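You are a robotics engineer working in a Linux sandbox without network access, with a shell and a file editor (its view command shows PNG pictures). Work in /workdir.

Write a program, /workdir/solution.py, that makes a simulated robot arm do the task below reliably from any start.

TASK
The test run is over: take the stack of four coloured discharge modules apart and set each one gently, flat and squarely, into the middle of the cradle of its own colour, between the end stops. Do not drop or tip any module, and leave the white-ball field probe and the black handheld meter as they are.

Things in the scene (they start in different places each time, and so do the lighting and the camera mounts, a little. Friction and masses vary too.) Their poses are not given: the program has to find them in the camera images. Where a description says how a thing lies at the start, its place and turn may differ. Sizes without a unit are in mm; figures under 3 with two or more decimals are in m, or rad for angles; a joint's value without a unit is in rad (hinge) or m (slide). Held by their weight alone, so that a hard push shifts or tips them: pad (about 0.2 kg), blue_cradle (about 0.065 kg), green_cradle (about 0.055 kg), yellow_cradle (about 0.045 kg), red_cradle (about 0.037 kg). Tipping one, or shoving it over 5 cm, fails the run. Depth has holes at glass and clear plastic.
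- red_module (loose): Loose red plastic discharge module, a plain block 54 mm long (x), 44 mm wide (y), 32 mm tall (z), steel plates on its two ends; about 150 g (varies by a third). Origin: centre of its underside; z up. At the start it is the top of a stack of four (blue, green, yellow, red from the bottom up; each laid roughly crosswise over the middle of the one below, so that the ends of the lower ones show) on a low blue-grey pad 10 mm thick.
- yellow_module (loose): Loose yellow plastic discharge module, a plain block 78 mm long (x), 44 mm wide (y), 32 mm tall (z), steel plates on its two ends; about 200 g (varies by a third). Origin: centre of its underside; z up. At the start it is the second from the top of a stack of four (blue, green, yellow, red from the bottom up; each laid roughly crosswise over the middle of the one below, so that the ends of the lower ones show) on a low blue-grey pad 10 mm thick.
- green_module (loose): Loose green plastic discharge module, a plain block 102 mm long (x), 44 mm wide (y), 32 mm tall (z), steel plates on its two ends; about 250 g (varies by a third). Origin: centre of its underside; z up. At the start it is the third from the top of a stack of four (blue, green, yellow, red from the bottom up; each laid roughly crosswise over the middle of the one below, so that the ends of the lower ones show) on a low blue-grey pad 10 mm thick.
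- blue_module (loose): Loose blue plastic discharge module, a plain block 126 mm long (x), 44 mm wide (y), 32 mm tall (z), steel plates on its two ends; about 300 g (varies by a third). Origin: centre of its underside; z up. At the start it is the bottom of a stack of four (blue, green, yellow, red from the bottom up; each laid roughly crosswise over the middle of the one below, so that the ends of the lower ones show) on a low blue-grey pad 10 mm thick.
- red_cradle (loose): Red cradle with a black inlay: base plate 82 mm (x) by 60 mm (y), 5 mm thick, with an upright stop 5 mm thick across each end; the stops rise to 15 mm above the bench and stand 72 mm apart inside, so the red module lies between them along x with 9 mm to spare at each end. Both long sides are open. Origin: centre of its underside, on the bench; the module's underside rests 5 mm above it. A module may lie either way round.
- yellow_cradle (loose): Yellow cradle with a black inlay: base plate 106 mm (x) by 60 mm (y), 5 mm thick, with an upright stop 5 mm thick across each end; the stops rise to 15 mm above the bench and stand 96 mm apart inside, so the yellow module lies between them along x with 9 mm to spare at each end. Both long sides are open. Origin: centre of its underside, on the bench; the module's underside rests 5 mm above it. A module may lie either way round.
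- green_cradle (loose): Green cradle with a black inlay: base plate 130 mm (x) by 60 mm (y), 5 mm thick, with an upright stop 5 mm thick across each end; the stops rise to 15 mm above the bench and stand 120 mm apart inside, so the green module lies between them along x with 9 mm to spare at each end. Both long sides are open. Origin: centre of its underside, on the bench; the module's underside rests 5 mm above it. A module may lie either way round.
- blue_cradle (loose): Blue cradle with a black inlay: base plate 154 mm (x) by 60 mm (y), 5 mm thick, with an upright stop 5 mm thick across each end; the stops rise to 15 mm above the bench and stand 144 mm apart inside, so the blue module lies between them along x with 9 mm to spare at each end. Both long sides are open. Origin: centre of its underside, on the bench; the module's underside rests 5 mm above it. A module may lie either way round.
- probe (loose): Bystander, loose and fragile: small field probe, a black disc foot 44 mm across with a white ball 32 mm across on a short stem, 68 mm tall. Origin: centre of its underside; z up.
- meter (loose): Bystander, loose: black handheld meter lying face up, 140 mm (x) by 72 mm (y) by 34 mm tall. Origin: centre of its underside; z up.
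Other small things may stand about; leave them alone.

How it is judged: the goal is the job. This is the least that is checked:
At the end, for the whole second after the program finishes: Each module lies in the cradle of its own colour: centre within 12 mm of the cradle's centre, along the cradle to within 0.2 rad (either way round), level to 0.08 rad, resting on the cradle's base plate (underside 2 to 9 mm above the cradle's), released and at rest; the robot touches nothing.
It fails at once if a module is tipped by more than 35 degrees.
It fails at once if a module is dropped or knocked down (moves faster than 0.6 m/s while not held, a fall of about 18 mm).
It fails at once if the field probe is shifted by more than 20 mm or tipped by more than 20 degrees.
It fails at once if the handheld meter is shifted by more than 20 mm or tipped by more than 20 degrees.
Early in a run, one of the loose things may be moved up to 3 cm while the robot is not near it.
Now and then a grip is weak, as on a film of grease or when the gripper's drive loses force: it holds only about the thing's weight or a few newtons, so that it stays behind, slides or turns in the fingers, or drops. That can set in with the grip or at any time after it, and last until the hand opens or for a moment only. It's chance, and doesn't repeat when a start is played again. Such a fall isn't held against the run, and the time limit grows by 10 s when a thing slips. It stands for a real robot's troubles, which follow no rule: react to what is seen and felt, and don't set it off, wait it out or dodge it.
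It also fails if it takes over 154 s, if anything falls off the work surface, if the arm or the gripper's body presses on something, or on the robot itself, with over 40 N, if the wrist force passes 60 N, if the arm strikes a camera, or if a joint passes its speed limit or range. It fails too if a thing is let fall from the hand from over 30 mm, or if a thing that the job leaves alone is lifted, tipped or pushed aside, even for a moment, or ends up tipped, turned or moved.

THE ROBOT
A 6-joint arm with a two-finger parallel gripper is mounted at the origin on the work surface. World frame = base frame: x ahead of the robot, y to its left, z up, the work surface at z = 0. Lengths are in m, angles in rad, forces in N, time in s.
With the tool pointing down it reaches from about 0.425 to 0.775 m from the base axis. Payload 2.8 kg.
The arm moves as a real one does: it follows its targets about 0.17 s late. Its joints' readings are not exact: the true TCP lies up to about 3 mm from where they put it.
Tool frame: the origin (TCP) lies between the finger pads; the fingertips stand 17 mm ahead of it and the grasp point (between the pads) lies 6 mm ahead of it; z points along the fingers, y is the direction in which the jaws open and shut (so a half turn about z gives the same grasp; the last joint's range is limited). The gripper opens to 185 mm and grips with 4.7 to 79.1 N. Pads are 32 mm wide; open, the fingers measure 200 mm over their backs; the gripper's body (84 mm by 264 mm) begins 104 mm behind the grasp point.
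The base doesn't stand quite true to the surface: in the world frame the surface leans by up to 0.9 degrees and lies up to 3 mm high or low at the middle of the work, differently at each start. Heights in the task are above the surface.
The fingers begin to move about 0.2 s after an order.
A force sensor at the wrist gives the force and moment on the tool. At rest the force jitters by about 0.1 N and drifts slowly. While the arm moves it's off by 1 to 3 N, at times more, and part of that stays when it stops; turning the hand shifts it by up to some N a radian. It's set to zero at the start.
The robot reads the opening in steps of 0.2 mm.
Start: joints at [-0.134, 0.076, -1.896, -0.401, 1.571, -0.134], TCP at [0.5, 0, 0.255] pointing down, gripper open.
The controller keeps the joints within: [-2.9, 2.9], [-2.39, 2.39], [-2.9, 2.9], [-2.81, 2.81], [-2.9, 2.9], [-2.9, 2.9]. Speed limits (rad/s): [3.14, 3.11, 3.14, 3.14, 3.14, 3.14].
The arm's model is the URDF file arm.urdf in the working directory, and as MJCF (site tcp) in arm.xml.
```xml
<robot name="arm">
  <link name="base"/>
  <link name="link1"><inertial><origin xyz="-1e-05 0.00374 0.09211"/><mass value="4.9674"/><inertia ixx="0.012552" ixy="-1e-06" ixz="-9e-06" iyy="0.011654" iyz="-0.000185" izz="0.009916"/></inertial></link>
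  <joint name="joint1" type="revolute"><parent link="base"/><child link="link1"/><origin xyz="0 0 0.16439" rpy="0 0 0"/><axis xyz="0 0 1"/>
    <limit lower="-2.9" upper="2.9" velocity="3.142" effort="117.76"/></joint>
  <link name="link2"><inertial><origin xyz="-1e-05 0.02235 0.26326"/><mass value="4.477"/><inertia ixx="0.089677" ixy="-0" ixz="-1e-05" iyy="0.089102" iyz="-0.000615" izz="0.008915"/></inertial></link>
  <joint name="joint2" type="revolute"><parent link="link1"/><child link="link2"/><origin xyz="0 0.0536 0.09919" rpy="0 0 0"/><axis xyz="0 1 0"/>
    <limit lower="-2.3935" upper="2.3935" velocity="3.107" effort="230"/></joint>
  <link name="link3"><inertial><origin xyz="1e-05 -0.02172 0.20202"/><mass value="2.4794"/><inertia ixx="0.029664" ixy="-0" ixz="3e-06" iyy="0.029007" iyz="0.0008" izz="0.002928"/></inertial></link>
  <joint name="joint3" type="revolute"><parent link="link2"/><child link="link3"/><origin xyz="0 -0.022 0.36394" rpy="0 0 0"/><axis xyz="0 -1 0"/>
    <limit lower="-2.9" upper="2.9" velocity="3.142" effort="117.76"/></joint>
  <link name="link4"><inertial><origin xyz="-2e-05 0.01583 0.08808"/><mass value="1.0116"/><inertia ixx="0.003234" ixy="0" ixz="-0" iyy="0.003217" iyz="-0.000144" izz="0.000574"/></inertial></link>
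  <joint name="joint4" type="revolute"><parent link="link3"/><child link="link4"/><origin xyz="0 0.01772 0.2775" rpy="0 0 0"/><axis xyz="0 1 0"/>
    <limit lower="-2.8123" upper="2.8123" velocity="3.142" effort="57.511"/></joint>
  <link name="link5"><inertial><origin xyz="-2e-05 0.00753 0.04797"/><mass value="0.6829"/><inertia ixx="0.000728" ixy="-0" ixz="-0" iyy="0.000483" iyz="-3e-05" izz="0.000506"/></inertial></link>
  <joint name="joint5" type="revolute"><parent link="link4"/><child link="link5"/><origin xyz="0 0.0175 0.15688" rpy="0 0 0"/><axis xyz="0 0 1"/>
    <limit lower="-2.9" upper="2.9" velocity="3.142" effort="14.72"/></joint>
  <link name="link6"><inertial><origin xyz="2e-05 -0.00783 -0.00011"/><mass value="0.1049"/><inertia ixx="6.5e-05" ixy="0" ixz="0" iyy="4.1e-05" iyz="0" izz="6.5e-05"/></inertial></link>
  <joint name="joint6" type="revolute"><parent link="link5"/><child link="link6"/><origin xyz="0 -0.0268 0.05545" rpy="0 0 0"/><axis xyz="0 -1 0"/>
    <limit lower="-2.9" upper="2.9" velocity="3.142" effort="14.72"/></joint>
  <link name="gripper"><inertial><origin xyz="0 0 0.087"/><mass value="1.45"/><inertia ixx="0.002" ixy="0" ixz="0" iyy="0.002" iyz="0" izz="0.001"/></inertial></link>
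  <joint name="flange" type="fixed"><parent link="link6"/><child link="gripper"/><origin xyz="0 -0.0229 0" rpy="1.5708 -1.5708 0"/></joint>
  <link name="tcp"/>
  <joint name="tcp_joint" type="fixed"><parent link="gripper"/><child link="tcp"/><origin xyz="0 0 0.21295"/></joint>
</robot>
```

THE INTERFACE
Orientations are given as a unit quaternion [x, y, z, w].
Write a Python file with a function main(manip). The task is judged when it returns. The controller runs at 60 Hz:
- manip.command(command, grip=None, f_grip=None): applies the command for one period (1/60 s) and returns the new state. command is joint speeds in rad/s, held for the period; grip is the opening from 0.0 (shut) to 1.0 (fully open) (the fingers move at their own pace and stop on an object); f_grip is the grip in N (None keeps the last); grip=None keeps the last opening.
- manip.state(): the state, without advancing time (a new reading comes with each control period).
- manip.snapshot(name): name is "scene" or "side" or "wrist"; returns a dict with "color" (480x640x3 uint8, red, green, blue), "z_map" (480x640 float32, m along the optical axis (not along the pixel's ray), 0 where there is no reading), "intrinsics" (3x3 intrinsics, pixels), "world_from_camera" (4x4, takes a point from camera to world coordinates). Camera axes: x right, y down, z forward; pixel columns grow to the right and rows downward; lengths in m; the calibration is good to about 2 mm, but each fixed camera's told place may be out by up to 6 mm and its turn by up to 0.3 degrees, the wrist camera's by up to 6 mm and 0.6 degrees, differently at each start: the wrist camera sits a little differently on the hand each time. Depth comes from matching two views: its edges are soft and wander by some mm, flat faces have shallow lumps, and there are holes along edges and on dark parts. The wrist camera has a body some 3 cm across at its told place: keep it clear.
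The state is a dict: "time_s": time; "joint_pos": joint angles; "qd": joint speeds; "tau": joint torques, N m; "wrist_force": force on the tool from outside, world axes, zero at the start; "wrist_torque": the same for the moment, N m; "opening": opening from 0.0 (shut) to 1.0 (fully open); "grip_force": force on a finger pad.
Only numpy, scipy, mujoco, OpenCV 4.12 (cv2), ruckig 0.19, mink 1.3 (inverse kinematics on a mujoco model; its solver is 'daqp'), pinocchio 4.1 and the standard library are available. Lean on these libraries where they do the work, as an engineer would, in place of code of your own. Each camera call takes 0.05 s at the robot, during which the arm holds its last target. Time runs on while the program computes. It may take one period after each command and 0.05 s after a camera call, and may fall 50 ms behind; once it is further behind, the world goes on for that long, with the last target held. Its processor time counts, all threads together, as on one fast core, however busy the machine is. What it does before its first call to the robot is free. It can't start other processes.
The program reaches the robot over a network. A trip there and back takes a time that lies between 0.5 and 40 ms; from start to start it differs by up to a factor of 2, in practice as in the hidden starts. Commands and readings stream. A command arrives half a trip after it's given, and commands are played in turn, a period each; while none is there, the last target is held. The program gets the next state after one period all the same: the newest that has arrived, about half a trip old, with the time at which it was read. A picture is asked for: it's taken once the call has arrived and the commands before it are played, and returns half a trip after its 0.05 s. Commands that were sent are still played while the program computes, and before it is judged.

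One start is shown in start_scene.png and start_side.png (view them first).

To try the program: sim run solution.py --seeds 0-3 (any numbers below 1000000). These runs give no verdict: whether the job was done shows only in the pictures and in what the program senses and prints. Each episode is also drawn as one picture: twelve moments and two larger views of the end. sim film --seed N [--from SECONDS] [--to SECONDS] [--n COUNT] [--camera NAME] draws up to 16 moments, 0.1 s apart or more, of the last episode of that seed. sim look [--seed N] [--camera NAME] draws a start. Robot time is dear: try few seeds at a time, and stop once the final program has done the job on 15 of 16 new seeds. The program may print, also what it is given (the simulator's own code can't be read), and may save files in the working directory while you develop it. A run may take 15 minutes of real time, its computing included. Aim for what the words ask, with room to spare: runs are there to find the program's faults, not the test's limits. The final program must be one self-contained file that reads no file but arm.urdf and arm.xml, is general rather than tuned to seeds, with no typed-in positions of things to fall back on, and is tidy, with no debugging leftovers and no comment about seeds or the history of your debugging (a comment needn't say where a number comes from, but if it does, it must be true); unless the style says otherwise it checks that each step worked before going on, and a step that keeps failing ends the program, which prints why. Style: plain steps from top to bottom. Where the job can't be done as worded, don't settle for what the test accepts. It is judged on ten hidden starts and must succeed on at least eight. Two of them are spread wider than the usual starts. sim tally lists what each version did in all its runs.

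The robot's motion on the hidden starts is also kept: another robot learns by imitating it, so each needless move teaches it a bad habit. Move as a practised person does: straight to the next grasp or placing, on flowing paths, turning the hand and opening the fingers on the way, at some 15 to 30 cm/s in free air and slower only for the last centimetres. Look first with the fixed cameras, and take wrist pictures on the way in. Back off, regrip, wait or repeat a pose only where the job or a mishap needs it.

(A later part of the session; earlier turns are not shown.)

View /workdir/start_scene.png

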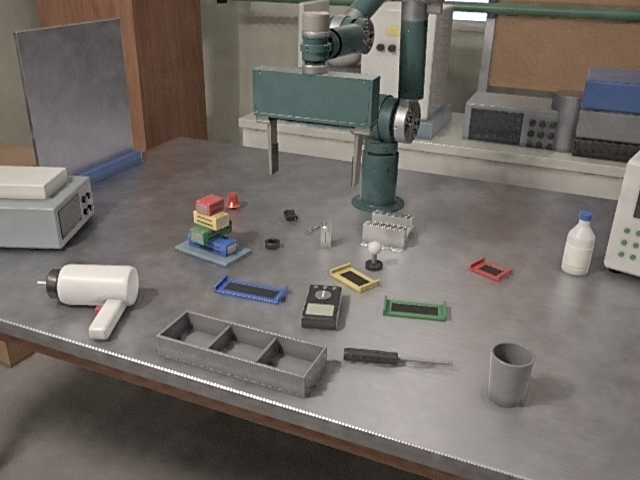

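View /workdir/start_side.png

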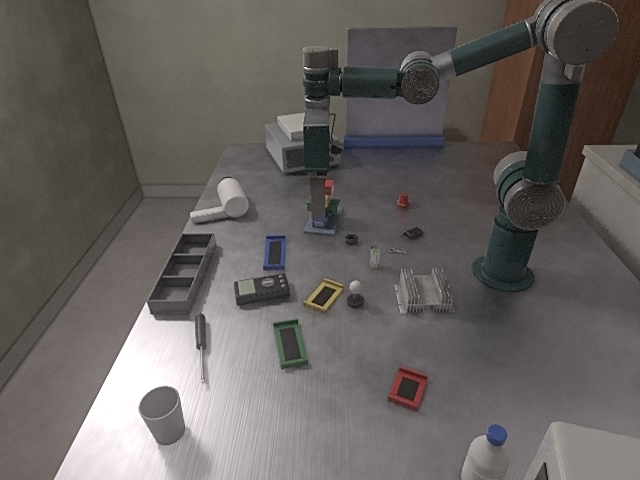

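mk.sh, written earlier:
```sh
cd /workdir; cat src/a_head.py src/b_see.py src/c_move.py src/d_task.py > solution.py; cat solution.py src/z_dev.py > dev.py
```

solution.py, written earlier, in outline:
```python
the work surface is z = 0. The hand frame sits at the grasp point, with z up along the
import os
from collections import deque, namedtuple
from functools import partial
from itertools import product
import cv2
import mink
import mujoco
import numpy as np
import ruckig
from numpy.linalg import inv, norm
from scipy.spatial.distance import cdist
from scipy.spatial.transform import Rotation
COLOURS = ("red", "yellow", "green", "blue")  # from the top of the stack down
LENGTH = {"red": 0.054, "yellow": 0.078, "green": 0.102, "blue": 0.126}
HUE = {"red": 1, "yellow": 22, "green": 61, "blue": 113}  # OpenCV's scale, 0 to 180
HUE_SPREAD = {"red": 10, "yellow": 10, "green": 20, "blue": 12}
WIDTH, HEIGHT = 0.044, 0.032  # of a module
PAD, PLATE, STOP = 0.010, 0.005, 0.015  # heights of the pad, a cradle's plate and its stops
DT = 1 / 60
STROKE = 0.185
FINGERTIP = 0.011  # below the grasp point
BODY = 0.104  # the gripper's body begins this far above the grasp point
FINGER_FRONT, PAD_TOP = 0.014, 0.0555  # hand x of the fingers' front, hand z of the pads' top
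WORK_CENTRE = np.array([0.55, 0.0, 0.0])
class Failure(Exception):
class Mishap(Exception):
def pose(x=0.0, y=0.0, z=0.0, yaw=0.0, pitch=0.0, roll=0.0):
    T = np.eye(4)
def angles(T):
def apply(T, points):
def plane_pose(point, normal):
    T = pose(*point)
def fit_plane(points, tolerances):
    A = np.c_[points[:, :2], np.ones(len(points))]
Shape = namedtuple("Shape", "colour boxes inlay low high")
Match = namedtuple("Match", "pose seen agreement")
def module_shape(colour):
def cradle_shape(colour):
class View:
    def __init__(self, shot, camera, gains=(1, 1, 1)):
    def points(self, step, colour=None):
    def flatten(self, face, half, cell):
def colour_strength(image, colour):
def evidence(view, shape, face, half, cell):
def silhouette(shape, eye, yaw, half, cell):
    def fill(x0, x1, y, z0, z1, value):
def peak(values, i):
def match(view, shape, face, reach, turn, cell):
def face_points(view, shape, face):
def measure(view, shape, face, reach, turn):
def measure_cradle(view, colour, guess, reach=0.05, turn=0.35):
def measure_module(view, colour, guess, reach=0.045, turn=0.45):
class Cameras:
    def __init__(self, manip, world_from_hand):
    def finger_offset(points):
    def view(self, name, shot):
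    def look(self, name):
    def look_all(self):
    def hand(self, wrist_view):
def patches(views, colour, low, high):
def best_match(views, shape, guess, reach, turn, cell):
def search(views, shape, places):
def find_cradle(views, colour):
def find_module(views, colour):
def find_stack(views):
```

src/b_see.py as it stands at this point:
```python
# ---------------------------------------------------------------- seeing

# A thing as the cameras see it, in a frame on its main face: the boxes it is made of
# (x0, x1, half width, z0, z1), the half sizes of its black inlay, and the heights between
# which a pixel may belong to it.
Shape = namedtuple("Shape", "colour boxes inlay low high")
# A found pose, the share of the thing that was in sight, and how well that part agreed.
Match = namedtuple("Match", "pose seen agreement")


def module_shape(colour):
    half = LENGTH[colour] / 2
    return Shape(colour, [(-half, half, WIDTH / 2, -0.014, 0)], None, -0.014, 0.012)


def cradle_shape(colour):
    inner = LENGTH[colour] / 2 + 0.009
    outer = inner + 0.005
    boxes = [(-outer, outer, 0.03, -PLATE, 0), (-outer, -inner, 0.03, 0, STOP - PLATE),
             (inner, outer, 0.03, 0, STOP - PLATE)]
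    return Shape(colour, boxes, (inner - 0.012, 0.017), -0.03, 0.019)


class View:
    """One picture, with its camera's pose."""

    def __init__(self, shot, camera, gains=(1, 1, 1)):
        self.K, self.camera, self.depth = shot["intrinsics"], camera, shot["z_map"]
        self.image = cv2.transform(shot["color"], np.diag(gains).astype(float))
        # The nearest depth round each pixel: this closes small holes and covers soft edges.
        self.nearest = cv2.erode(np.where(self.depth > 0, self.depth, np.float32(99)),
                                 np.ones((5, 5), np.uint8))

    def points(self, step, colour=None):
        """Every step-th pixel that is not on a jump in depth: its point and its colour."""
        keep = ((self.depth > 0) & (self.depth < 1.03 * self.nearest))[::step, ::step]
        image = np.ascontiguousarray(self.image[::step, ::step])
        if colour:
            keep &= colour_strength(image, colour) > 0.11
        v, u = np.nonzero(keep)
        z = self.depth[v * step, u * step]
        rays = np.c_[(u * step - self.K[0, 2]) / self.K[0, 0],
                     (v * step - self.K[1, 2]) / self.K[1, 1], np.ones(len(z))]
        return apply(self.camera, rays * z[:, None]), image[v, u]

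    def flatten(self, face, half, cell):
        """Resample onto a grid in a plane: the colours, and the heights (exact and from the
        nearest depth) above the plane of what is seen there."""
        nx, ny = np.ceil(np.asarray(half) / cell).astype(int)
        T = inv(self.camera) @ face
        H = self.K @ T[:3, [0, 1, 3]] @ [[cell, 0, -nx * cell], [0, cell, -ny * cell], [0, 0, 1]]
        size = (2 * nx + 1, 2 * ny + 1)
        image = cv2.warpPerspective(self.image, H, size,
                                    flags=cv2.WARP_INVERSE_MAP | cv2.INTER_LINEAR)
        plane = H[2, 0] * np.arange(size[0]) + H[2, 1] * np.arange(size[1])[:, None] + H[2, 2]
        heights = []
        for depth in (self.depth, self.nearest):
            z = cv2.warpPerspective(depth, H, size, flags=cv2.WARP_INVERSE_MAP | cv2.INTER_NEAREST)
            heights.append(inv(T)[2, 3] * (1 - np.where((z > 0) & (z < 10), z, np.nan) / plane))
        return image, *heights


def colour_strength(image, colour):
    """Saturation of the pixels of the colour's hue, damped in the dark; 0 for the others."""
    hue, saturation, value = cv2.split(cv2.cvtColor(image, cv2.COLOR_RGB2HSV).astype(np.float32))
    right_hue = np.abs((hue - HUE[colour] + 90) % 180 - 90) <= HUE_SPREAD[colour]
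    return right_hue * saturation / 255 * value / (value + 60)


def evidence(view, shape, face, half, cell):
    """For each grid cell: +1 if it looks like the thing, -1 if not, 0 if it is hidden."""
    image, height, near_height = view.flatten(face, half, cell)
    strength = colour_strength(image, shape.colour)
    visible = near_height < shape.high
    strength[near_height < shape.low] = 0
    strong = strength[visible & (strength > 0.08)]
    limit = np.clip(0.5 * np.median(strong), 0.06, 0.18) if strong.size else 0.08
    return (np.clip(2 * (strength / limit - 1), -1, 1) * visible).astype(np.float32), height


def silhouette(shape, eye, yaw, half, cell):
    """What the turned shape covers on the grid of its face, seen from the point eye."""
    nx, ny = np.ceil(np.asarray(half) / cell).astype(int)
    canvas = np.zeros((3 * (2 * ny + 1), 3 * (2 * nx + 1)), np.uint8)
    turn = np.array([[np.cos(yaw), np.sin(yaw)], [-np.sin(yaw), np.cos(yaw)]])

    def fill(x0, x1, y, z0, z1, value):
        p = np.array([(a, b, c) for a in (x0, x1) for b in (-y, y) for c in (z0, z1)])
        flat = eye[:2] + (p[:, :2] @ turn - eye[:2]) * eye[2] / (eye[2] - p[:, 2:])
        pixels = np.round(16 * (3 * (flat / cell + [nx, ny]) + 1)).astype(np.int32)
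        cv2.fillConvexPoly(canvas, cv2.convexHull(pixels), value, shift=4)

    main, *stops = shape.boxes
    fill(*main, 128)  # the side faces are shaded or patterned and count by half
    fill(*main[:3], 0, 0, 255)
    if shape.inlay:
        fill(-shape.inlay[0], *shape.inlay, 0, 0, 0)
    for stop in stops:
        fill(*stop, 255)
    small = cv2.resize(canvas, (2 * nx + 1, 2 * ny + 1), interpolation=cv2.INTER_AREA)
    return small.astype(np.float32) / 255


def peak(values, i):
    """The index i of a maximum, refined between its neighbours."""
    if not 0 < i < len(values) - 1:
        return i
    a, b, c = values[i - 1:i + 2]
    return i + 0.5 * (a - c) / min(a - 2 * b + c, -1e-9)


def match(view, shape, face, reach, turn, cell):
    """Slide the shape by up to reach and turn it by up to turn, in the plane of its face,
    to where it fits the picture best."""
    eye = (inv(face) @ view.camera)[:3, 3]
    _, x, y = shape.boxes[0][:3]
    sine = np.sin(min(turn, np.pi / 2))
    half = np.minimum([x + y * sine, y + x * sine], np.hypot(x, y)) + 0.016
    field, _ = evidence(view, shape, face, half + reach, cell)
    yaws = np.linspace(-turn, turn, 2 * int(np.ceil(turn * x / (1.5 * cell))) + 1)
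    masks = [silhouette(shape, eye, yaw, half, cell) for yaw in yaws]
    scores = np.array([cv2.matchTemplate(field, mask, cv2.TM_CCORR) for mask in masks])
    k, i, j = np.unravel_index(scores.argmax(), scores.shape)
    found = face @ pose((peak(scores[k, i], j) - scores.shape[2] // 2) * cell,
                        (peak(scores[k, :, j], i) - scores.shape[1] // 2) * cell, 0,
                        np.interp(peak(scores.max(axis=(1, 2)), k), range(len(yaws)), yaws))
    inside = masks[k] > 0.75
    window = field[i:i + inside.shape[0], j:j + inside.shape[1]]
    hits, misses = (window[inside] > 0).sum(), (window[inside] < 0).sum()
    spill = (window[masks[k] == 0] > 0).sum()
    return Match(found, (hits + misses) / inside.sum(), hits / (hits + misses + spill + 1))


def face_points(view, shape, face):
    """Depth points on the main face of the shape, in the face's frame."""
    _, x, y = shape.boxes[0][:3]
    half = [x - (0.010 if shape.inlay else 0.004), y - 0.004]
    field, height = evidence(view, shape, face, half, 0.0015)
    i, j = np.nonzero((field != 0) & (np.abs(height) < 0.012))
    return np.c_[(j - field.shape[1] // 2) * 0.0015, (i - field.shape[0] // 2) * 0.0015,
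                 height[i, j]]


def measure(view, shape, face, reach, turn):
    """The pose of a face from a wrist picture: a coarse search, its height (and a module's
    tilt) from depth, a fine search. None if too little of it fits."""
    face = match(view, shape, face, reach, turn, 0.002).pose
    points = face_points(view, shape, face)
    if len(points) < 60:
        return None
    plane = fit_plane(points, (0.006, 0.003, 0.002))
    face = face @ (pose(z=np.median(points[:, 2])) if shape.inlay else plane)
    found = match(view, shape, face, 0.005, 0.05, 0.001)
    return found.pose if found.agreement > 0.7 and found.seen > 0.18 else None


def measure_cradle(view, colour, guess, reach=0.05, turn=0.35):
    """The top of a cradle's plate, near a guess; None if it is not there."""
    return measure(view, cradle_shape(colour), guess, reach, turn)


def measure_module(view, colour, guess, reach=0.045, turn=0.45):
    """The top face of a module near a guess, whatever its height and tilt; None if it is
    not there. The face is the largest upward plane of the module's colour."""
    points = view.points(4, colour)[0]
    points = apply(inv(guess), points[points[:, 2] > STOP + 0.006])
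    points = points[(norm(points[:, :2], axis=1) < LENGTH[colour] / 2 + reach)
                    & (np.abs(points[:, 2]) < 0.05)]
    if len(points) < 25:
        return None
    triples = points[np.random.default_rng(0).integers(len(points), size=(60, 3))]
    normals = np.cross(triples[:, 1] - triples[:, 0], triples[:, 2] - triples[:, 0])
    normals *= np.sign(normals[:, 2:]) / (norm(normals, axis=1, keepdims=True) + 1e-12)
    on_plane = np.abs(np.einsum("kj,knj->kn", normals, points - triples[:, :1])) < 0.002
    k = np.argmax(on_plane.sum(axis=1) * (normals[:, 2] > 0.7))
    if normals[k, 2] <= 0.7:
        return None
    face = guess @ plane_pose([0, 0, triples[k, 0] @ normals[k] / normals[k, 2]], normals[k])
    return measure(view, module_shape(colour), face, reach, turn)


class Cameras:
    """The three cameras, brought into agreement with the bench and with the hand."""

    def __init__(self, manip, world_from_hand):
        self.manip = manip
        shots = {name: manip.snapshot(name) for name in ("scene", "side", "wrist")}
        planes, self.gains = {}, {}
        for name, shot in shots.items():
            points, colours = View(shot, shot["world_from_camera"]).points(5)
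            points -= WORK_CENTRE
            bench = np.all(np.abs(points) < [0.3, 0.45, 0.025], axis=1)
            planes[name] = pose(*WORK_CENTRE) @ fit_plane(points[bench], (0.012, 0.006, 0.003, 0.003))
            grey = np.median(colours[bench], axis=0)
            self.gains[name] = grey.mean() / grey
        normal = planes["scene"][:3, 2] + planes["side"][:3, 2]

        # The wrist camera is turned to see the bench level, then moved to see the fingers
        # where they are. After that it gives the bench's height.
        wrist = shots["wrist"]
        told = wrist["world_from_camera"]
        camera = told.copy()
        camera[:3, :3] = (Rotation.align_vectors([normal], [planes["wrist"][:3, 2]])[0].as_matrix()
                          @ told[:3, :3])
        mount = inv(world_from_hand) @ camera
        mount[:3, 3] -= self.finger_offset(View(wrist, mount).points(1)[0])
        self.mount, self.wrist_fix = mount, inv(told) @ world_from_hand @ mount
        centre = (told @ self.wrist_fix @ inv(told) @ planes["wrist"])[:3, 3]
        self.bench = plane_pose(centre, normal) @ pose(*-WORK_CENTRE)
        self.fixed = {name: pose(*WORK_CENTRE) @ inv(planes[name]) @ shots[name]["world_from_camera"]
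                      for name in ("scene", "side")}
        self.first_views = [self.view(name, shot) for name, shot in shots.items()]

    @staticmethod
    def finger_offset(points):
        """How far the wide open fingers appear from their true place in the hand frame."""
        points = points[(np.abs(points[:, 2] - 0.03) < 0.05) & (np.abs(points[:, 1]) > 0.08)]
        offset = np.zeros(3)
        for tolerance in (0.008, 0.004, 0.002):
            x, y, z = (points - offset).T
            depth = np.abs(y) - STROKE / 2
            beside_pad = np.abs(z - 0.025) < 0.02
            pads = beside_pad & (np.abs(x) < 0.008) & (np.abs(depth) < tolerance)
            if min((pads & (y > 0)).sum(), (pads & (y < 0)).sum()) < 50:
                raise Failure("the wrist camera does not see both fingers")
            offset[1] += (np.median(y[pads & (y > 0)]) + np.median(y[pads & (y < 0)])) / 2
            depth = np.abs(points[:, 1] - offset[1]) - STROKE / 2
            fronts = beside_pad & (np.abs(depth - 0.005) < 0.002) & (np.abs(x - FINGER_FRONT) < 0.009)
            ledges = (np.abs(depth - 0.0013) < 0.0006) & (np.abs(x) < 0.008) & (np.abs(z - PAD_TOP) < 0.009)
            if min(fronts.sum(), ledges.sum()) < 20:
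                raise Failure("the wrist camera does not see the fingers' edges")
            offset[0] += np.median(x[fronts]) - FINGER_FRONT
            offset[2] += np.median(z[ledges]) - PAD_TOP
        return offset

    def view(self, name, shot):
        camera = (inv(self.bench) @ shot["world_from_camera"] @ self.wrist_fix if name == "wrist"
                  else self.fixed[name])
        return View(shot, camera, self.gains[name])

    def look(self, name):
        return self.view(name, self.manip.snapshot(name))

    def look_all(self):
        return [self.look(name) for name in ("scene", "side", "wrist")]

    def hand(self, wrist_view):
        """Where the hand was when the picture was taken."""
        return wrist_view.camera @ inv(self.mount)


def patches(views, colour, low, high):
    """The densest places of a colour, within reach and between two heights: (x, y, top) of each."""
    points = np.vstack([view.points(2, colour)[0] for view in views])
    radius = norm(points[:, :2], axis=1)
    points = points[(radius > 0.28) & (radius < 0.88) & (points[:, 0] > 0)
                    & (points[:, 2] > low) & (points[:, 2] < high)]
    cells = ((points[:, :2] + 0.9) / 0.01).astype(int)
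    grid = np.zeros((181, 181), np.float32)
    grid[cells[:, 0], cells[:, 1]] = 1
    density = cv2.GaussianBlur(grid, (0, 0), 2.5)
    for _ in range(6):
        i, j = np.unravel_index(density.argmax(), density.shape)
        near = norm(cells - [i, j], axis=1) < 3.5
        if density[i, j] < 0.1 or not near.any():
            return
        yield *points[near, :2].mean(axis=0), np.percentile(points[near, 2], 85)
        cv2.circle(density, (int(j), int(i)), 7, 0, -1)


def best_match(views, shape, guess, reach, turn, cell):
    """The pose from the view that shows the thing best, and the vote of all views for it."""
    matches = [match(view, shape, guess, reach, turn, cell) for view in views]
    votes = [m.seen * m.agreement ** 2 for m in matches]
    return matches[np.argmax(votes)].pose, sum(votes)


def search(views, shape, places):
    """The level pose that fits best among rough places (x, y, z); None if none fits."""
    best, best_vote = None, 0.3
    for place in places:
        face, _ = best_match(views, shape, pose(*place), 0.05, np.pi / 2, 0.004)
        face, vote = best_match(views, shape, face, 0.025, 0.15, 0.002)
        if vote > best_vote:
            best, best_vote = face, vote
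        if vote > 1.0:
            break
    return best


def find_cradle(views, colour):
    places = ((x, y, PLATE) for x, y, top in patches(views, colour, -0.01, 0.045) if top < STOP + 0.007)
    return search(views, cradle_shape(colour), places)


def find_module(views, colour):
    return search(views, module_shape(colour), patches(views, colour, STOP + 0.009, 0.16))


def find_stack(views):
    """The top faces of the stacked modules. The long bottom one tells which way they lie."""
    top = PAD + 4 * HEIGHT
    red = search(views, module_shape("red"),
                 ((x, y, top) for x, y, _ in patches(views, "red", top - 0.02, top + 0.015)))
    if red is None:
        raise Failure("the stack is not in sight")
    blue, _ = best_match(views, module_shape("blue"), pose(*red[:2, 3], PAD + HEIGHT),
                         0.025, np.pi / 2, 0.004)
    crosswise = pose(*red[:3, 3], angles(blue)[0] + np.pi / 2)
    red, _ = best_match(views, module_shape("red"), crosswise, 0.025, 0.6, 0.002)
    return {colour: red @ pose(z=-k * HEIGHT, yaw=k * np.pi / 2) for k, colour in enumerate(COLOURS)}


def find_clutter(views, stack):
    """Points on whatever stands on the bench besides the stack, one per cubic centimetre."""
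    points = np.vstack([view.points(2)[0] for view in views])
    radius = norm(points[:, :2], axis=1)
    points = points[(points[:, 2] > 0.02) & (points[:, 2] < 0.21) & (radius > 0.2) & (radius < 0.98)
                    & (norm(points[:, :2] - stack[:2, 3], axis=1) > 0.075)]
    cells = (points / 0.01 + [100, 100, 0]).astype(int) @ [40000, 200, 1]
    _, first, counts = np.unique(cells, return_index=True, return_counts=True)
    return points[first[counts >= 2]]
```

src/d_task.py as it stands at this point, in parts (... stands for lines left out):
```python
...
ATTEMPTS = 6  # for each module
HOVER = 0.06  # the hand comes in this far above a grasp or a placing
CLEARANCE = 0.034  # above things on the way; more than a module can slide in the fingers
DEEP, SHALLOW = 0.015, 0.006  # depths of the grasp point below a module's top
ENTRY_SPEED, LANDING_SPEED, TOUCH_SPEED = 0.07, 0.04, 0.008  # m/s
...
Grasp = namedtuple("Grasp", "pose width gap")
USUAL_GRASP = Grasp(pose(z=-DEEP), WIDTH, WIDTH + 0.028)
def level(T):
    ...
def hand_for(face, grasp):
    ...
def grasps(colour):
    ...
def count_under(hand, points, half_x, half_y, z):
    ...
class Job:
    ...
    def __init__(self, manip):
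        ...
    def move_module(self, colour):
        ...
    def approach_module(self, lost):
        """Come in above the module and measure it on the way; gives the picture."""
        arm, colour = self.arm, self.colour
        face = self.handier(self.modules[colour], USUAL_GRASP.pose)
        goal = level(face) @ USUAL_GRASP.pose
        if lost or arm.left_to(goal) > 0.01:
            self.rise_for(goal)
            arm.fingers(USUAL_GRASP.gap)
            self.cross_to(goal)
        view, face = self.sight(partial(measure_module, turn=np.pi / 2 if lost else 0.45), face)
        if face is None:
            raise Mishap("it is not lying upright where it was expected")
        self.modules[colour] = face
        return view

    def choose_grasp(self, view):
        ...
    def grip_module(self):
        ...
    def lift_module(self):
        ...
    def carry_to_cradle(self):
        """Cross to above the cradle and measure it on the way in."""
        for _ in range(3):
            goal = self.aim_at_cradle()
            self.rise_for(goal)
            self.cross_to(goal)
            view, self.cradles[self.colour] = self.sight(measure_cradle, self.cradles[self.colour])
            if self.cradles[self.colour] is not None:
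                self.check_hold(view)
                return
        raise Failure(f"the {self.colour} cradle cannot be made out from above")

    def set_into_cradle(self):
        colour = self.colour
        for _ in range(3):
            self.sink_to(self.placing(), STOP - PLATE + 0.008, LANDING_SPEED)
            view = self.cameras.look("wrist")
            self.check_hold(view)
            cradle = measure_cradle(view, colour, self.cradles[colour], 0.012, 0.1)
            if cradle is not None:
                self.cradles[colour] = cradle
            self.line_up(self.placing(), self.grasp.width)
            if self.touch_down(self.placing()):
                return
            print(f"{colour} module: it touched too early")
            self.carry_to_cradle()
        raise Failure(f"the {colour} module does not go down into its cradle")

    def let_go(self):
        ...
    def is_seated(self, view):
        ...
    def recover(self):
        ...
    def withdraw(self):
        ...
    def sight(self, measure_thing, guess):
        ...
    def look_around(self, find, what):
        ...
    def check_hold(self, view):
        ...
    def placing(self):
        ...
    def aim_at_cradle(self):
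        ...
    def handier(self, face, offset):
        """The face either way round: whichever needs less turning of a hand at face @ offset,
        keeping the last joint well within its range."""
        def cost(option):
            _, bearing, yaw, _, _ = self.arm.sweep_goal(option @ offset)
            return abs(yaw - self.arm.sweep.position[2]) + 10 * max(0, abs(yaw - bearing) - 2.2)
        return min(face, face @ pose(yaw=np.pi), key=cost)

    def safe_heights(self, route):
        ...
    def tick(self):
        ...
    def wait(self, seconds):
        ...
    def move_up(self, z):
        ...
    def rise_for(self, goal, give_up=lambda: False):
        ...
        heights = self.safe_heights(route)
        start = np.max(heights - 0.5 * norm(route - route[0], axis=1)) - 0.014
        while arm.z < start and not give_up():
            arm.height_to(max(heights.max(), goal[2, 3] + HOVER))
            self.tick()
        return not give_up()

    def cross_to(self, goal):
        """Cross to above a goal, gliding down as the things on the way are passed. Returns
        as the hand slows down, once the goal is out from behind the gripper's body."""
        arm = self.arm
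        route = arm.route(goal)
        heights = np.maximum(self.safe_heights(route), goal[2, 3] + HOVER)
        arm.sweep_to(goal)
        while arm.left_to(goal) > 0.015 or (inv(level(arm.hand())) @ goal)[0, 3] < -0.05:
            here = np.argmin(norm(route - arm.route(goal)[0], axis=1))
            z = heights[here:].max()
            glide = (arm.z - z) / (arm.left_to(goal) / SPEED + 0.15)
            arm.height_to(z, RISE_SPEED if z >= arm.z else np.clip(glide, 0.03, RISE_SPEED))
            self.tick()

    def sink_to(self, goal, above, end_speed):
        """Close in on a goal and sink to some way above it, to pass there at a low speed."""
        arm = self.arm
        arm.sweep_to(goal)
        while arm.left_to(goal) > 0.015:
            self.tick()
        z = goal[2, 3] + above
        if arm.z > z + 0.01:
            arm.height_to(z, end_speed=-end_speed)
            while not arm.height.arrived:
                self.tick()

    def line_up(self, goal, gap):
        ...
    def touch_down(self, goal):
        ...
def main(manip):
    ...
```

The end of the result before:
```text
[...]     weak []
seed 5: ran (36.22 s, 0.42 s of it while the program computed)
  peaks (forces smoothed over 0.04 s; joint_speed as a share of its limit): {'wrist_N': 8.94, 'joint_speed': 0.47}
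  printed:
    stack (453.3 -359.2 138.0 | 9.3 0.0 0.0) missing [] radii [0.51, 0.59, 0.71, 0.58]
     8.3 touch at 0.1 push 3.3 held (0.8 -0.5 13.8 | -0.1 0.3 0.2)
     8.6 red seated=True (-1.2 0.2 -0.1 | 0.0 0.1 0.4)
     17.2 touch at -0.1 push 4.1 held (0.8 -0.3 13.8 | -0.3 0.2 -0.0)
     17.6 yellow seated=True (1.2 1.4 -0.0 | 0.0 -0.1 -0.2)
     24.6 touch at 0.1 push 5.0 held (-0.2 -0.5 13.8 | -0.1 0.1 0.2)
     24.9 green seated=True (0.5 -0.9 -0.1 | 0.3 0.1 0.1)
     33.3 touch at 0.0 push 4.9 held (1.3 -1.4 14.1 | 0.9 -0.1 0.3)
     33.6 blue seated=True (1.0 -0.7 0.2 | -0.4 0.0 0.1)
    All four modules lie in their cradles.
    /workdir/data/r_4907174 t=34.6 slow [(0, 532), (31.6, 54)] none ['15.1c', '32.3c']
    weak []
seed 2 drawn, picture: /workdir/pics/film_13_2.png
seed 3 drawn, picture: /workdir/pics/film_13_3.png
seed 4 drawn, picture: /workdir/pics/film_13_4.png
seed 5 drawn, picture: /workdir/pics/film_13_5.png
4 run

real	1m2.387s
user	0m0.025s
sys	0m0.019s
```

```bash
cd /workdir; cat > rp.py <<'E'
import pickle,glob,sys,re
import solution as S
from solution import *
np.set_printoptions(precision=3,suppress=True,linewidth=170)
def desc(T):return 'None' if T is None else '(%.1f %.1f %.1f | %.1f %.1f %.1f)'%(*T[:3,3]*1e3,*np.degrees(angles(T)))
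def load(name):
    s0,log,mods,cr,cl=pickle.load(open(name+'.pk','rb'));shots=[]
    for f in sorted(glob.glob(name+'.s*')):shots+=pickle.load(open(f,'rb'))
    class M:
        def snapshot(s,n):return {a:c for a,b,c in shots[:3]}[n]
        def state(s):return s0
    j=Job(M());return j,shots,mods,cr
E
cat > t2.py <<'E'
from rp import *
j,shots,mods,cr=load('data/r_4908661')
ims=[]
for k,(n,t,d) in enumerate(shots):
    if n=='wrist' and 27<t<29.1:
        v=j.cameras.view(n,d);sh=cradle_shape('blue');g=j.cradles['blue']
        r=match(v,sh,g,.05,.35,.002);p=face_points(v,sh,r.pose);r2=match(v,sh,r.pose,.005,.05,.001)
        print(t,desc(g),desc(r.pose),r[1:],len(p),r2[1:])
        e,_=evidence(v,sh,g,[.16,.12],.0005)
        ims.append(np.vstack([d['color'][...,::-1],cv2.cvtColor(((e[:480,:640]+1)*127).astype(np.uint8),8)]))
cv2.imwrite('pics/f.png',np.hstack(ims[:1]+ims[2:4]))
E
python t2.py
```

View /workdir/pics/f.png

```text
27.35 (378.9 -338.9 5.0 | 68.3 0.0 0.0) (387.6 -319.8 5.0 | 66.0 0.0 0.0) (np.float64(0.0), np.float64(0.0)) 0 (np.float64(0.0), np.float64(0.0))
27.5833 (378.9 -338.9 5.0 | 68.3 0.0 0.0) (377.5 -345.0 5.0 | 72.4 0.0 0.0) (np.float64(0.004709576138147566), np.float64(0.45454545454545453)) 0 (np.float64(0.007165755232887045), np.float64(0.926829268292683))
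27.8167 (378.9 -338.9 5.0 | 68.3 0.0 0.0) (377.4 -343.3 5.0 | 69.8 0.0 0.0) (np.float64(0.1289308176100629), np.float64(0.9696969696969697)) 49 (np.float64(0.12400756143667296), np.float64(0.9908675799086758))
28.05 (378.9 -338.9 5.0 | 68.3 0.0 0.0) (377.3 -343.4 5.0 | 69.6 0.0 0.0) (np.float64(0.1539670070699136), np.float64(0.9593908629441624)) 59 (np.float64(0.14490836954468164), np.float64(0.9895833333333334))
28.05 (378.9 -338.9 5.0 | 68.3 0.0 0.0) (377.3 -343.4 5.0 | 69.7 0.0 0.0) (np.float64(0.15082482325216026), np.float64(0.9637305699481865)) 63 (np.float64(0.14566408464009067), np.float64(0.9896373056994818))
28.7417 (378.9 -338.9 5.0 | 68.3 0.0 0.0) (377.3 -343.4 5.0 | 69.6 0.0 0.0) (np.float64(0.16260801256873528), np.float64(0.9615384615384616)) 66 (np.float64(0.1505762327602494), np.float64(0.9899749373433584))
28.975 (378.9 -338.9 5.0 | 68.3 0.0 0.0) (377.4 -343.5 5.0 | 69.8 0.0 0.0) (np.float64(0.1633935585231736), np.float64(0.9665071770334929)) 93 (np.float64(0.15888909880974872), np.float64(0.9881376037959668))
```

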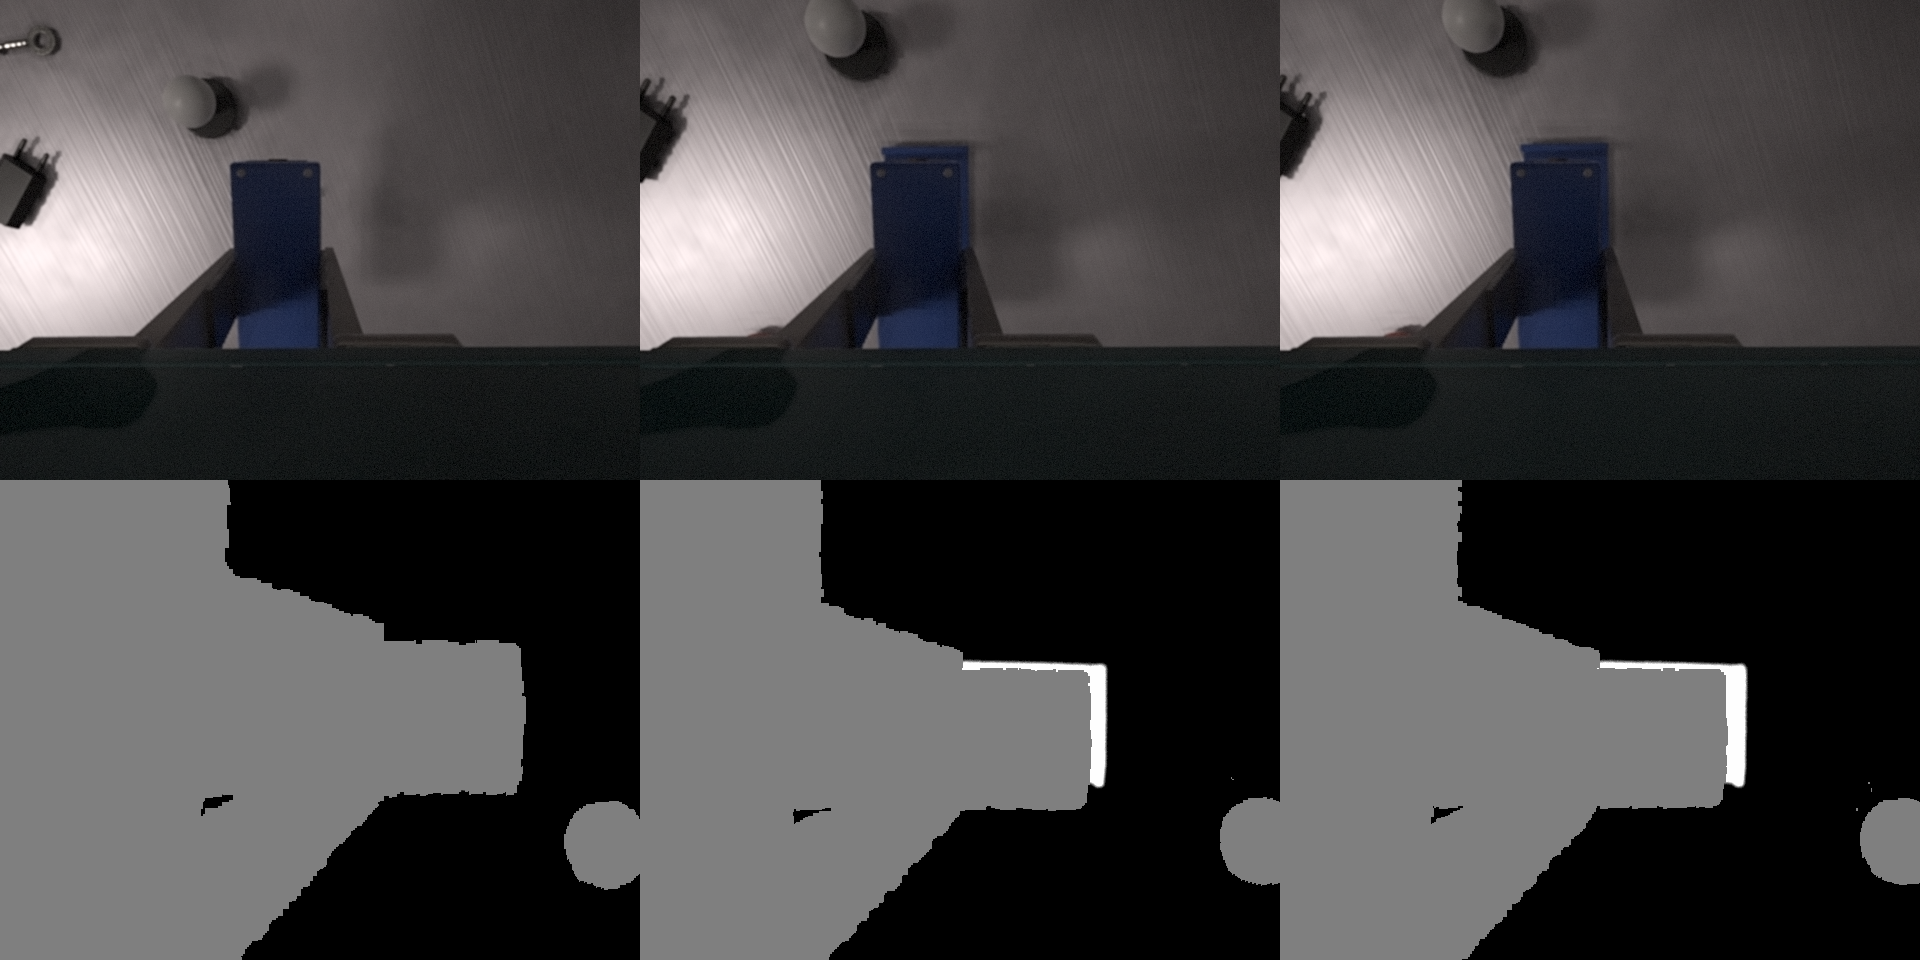

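```bash
cd /workdir; python - <<'E'
def rep(a,b):
    global s
    assert a in s,a
    s=s.replace(a,b)
s=open('src/b_see.py').read()
a=s.index('def face_points(');b=s.index('def measure_module(')
s=s[:a]+'''def height_grid(view, face, half):
    """Depth points over a rectangle round a face's centre, in the face's frame."""
    cell = 0.002
    height = view.flatten(face, half, cell)[1]
    i, j = np.nonzero(np.abs(height) < 0.012)
    return np.c_[(j - height.shape[1] // 2) * cell, (i - height.shape[0] // 2) * cell, height[i, j]]


def fine_match(view, shape, face, least_seen):
    found = match(view, shape, face, 0.005, 0.05, 0.001)
    return found.pose if found.agreement > 0.7 and found.seen > least_seen else None


def measure_cradle(view, colour, guess, reach=0.05, turn=0.35):
    """The top of a cradle's plate near a guess; None if it is not there. Its height is taken
    from the bench round it, as a held module hides most of the plate."""
    shape = cradle_shape(colour)
    face = match(view, shape, guess, reach, turn, 0.002).pose
    half = np.array(shape.boxes[0][1:3])
    points = height_grid(view, face @ pose(z=-PLATE), half + 0.03)
    bench = points[np.any(np.abs(points[:, :2]) > half + 0.008, axis=1), 2]
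    if len(bench) < 50:
        return None
    return fine_match(view, shape, face @ pose(z=np.median(bench)), 0.1)


'''+s[b:]
rep('''    return measure(view, module_shape(colour), face, reach, turn)
''','''    face = match(view, module_shape(colour), face, reach, turn, 0.002).pose
    points = height_grid(view, face, [LENGTH[colour] / 2 - 0.005, WIDTH / 2 - 0.005])
    if len(points) < 40:
        return None
    return fine_match(view, module_shape(colour), face @ fit_plane(points, (0.006, 0.003, 0.002)), 0.25)
''')
rep('''    image, height, near_height = view''','''    image, _, near_height = view''')
rep(".astype(np.float32), height",".astype(np.float32)")
rep("field, _ = evidence","field = evidence")
open('src/b_see.py','w').write(s)
s=open('src/d_task.py').read()
rep('''        """Cross to above the cradle and measure it on the way in."""
        for _ in range(3):
            goal = self.aim_at_cradle()
            self.rise_for(goal)
            self.cross_to(goal)
            view, self.cradles[self.colour] = self.sight(measure_cradle, self.cradles[self.colour])
            if self.cradles[self.colour] is not None:
                self.check_hold(view)
                return
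        raise Failure(f"the {self.colour} cradle cannot be made out from above")
''','''        """Cross to above the cradle and measure it on the way in. The hand keeps a little back,
        so that the camera sees past the module; further if the cradle is not made out."""
        colour = self.colour
        for back in (0.01, 0.05, 0.09):
            goal = pose(*level(self.aim_at_cradle())[:3, 0] * -back) @ self.placing()
            self.rise_for(goal)
            self.cross_to(goal, in_sight=-0.01)
            view, cradle = self.sight(measure_cradle, self.cradles[colour])
            if cradle is not None:
                self.cradles[colour] = cradle
                self.check_hold(view)
                return
            print(f"{colour} cradle: it is not where it was expected")
            if back > 0.01:
                self.cradles[colour] = None
        raise Failure(f"the {colour} cradle cannot be made out from above")
''')
rep("self.cross_to(goal)\n","self.cross_to(goal, in_sight=-0.05)\n")
a=s.index('    def cross_to(');b=s.index('    def sink_to(')
s=s[:a]+'''    def cross_to(self, goal, in_sight):
        """Cross to above a goal, gliding down as the things on the way are passed. Returns as
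        the hand slows down, once the goal lies beyond hand x = in_sight, towards the camera."""
        arm = self.arm
        route = arm.route(goal)
        heights = self.safe_heights(route)
        arm.sweep_to(goal)
        while arm.left_to(goal) > 0.015:
            here = np.argmin(norm(route - arm.route(goal)[0], axis=1))
            z = max(heights[here:].max(), goal[2, 3] + HOVER)
            glide = (arm.z - z) / (arm.left_to(goal) / SPEED + 0.15)
            arm.height_to(z, RISE_SPEED if z >= arm.z else np.clip(glide, 0.03, RISE_SPEED))
            self.tick()
        arm.height_to(heights[-1], LANDING_SPEED)
        while (inv(level(arm.hand())) @ goal)[0, 3] < in_sight:
            self.tick()

'''+s[b:]
rep('''        keeping the last joint well within its range."""
        def cost(option):
            _, bearing, yaw, _, _ = self.arm.sweep_goal(option @ offset)
            return abs(yaw - self.arm.sweep.position[2]) + 10 * max(0, abs(yaw - bearing) - 2.2)
''','''        by preference with the camera leading, and with the last joint well within its range."""
        way = face[:2, 3] - self.arm.hand()[:2, 3]

        def cost(option):
            _, bearing, yaw, _, _ = self.arm.sweep_goal(option @ offset)
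            leading = way @ [np.cos(yaw), np.sin(yaw)] / max(norm(way), 0.15)
            return (abs(yaw - self.arm.sweep.position[2]) - 0.4 * leading
                    + 10 * max(0, abs(yaw - bearing) - 2.2))
''')
rep("        for _ in range(3):\n            view = self.cameras.look(\"wrist\")\n            face = measure_thing(view, self.colour, guess)\n            if face is not None:\n                break\n            self.wait(0.15)\n        return view, face",
"        for pause in (0, LAG):\n            self.wait(pause)\n            view = self.cameras.look(\"wrist\")\n            face = measure_thing(view, self.colour, guess)\n            if face is not None:\n                break\n        return view, face")
open('src/d_task.py','w').write(s)
E
sh mk.sh; cat > t2.py <<'E'
from rp import *
j,shots,mods,cr=load('data/r_4908661')
for k,(n,t,d) in enumerate(shots):
    if n=='wrist' and 27<t<29.1:print(desc(measure_cradle(j.cameras.view(n,d),'blue',j.cradles['blue'])))
E
python t2.py; time sim run dev.py --seeds 4,6,7,8
```

```text
None
None
(376.5 -342.8 4.8 | 69.0 0.0 0.0)
(376.3 -342.9 4.8 | 69.1 0.0 0.0)
(376.3 -342.9 4.8 | 69.1 0.0 0.0)
(376.3 -342.9 4.7 | 69.1 0.0 0.0)
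(376.5 -343.0 4.7 | 69.2 0.0 0.0)
seed 4: ran (35.14 s, 0.45 s of it while the program computed)
  peaks (forces smoothed over 0.04 s; joint_speed as a share of its limit): {'wrist_N': 8.7, 'joint_speed': 0.53}
  printed:
    stack (471.9 247.1 138.0 | 148.1 0.0 0.0) missing [] radii [0.66, 0.68, 0.55, 0.51]
     6.9 touch at 0.1 push 3.1 held (-0.1 -0.7 13.7 | 0.5 -0.0 -0.4)
     7.2 red seated=True (-0.5 1.7 0.1 | 0.1 -0.1 0.3)
     13.8 touch at 0.1 push 3.7 held (0.2 -0.5 13.6 | 0.3 0.2 0.0)
     14.1 yellow seated=True (1.0 -0.8 0.2 | -0.5 0.1 -0.1)
     20.6 touch at 0.3 push 3.3 held (0.8 -1.1 13.8 | 0.5 -0.1 0.2)
     20.9 green seated=True (0.1 -0.0 0.2 | -0.6 0.3 0.1)
    blue module: it slipped out of the fingers
     32.2 touch at 0.3 push 3.2 held (-0.1 -1.2 13.8 | 0.1 0.2 0.4)
     32.5 blue seated=True (-0.4 0.2 0.3 | -0.2 0.1 0.3)
    All four modules lie in their cradles.
    /workdir/data/r_5051240 t=33.6 slow [(0, 526), (30.8, 52)] none []
    weak []
seed 6: ran (35.94 s, 0.44 s of it while the program computed)
  peaks (forces smoothed over 0.04 s; joint_speed as a share of its limit): {'wrist_N': 11.93, 'joint_speed': 0.53}
  printed:
    stack (376.9 -250.2 138.0 | 7.3 0.0 0.0) missing [] radii [0.52, 0.69, 0.71, 0.49]
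     8.0 touch at 0.3 push 4.3 held (-0.3 -0.1 13.7 | -0.4 -0.0 0.1)
     8.3 red seated=True (-0.0 -0.4 0.1 | -0.4 0.1 0.2)
     16.2 touch at 0.3 push 3.3 held (1.4 -0.2 13.6 | 0.3 -0.2 0.4)
     16.5 yellow seated=True (-0.7 -2.0 -0.1 | -0.2 -0.4 0.2)
     24.5 touch at 0.2 push 4.0 held (0.2 -0.3 13.7 | 0.2 0.1 0.1)
     24.9 green seated=True (1.0 -1.2 -0.1 | -0.5 -0.4 0.3)
     33.0 touch at -0.0 push 4.5 held (0.2 -0.8 13.7 | 0.4 -0.2 0.2)
     33.3 blue seated=True (0.4 -1.1 -0.1 | -0.9 -0.2 0.5)
    All four modules lie in their cradles.
    /workdir/data/r_5041741 t=34.4 slow [(0, 544), (31.3, 49)] none []
    weak []
seed 7: ran (30.47 s, 0.57 s of it while the program computed)
  peaks (forces smoothed over 0.04 s; joint_speed as a share of its limit): {'wrist_N': 10.12, 'joint_speed': 0.43}
  printed:
    stack (508.8 -67.8 138.0 | 131.5 0.0 0.0) missing [] radii [0.6, 0.69, 0.57, 0.44]
     6.9 touch at 0.1 push 3.5 held (-0.1 -0.1 14.1 | 0.2 0.0 -0.1)
     7.2 red seated=True (-0.2 0.6 0.1 | 0.9 -0.2 0.2)
     13.4 touch at -0.1 push 3.7 held (1.0 -0.6 13.7 | -0.7 -0.0 0.1)
     13.7 yellow seated=True (0.8 0.9 -0.0 | -0.0 -0.0 0.2)
     19.9 touch at 0.1 push 3.6 held (-0.8 -0.8 13.8 | 0.2 0.1 -0.3)
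     20.1 green seated=True (1.4 1.4 0.1 | 0.6 -0.0 -0.0)
     27.5 touch at 0.0 push 4.0 held (0.4 -0.8 13.9 | 0.4 0.0 -0.2)
     27.8 blue seated=True (-0.1 1.2 0.1 | 0.4 -0.1 0.2)
    All four modules lie in their cradles.
    /workdir/data/r_5034809 t=28.8 slow [(0, 559), (25.8, 50)] none []
    weak []
seed 8: ran (37.16 s, 0.43 s of it while the program computed)
  peaks (forces smoothed over 0.04 s; joint_speed as a share of its limit): {'wrist_N': 10.99, 'joint_speed': 0.46}
  printed:
    stack (486.1 -374.4 138.0 | 16.0 0.0 0.0) missing [] radii [0.51, 0.6, 0.57, 0.56]
     7.8 touch at -0.2 push 3.1 held (0.3 -0.8 13.6 | -0.4 0.1 0.2)
     8.1 red seated=True (-0.0 -1.1 -0.1 | -0.2 -0.1 -0.2)
     15.7 touch at -0.1 push 4.0 held (0.3 -0.5 8.7 | -0.2 -0.4 -0.4)
     16.0 yellow seated=True (0.7 1.0 -0.1 | -0.2 -0.0 -0.1)
     23.7 touch at -0.1 push 3.8 held (-0.5 -0.4 13.6 | -0.7 -0.2 -0.2)
     24.0 green seated=True (-0.2 0.5 0.0 | 0.8 -0.1 -0.3)
     34.2 touch at -0.6 push 3.2 held (-1.1 -1.1 13.7 | 0.1 0.1 -0.1)
     34.5 blue seated=True (1.7 0.1 -0.4 | -0.3 -0.3 -0.1)
    All four modules lie in their cradles.
    /workdir/data/r_5053016 t=35.6 slow [(0, 531), (32.5, 48), (34.5, 48)] none []
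    weak [(12.32, 6, 7.4), (12.99, 5, 11.4)]
seed 4 drawn, picture: /workdir/pics/film_17_4.png
seed 6 drawn, picture: /workdir/pics/film_17_6.png
seed 7 drawn, picture: /workdir/pics/film_17_7.png
seed 8 drawn, picture: /workdir/pics/film_17_8.png
4 run

real	1m3.499s
user	0m0.027s
sys	0m0.010s
```

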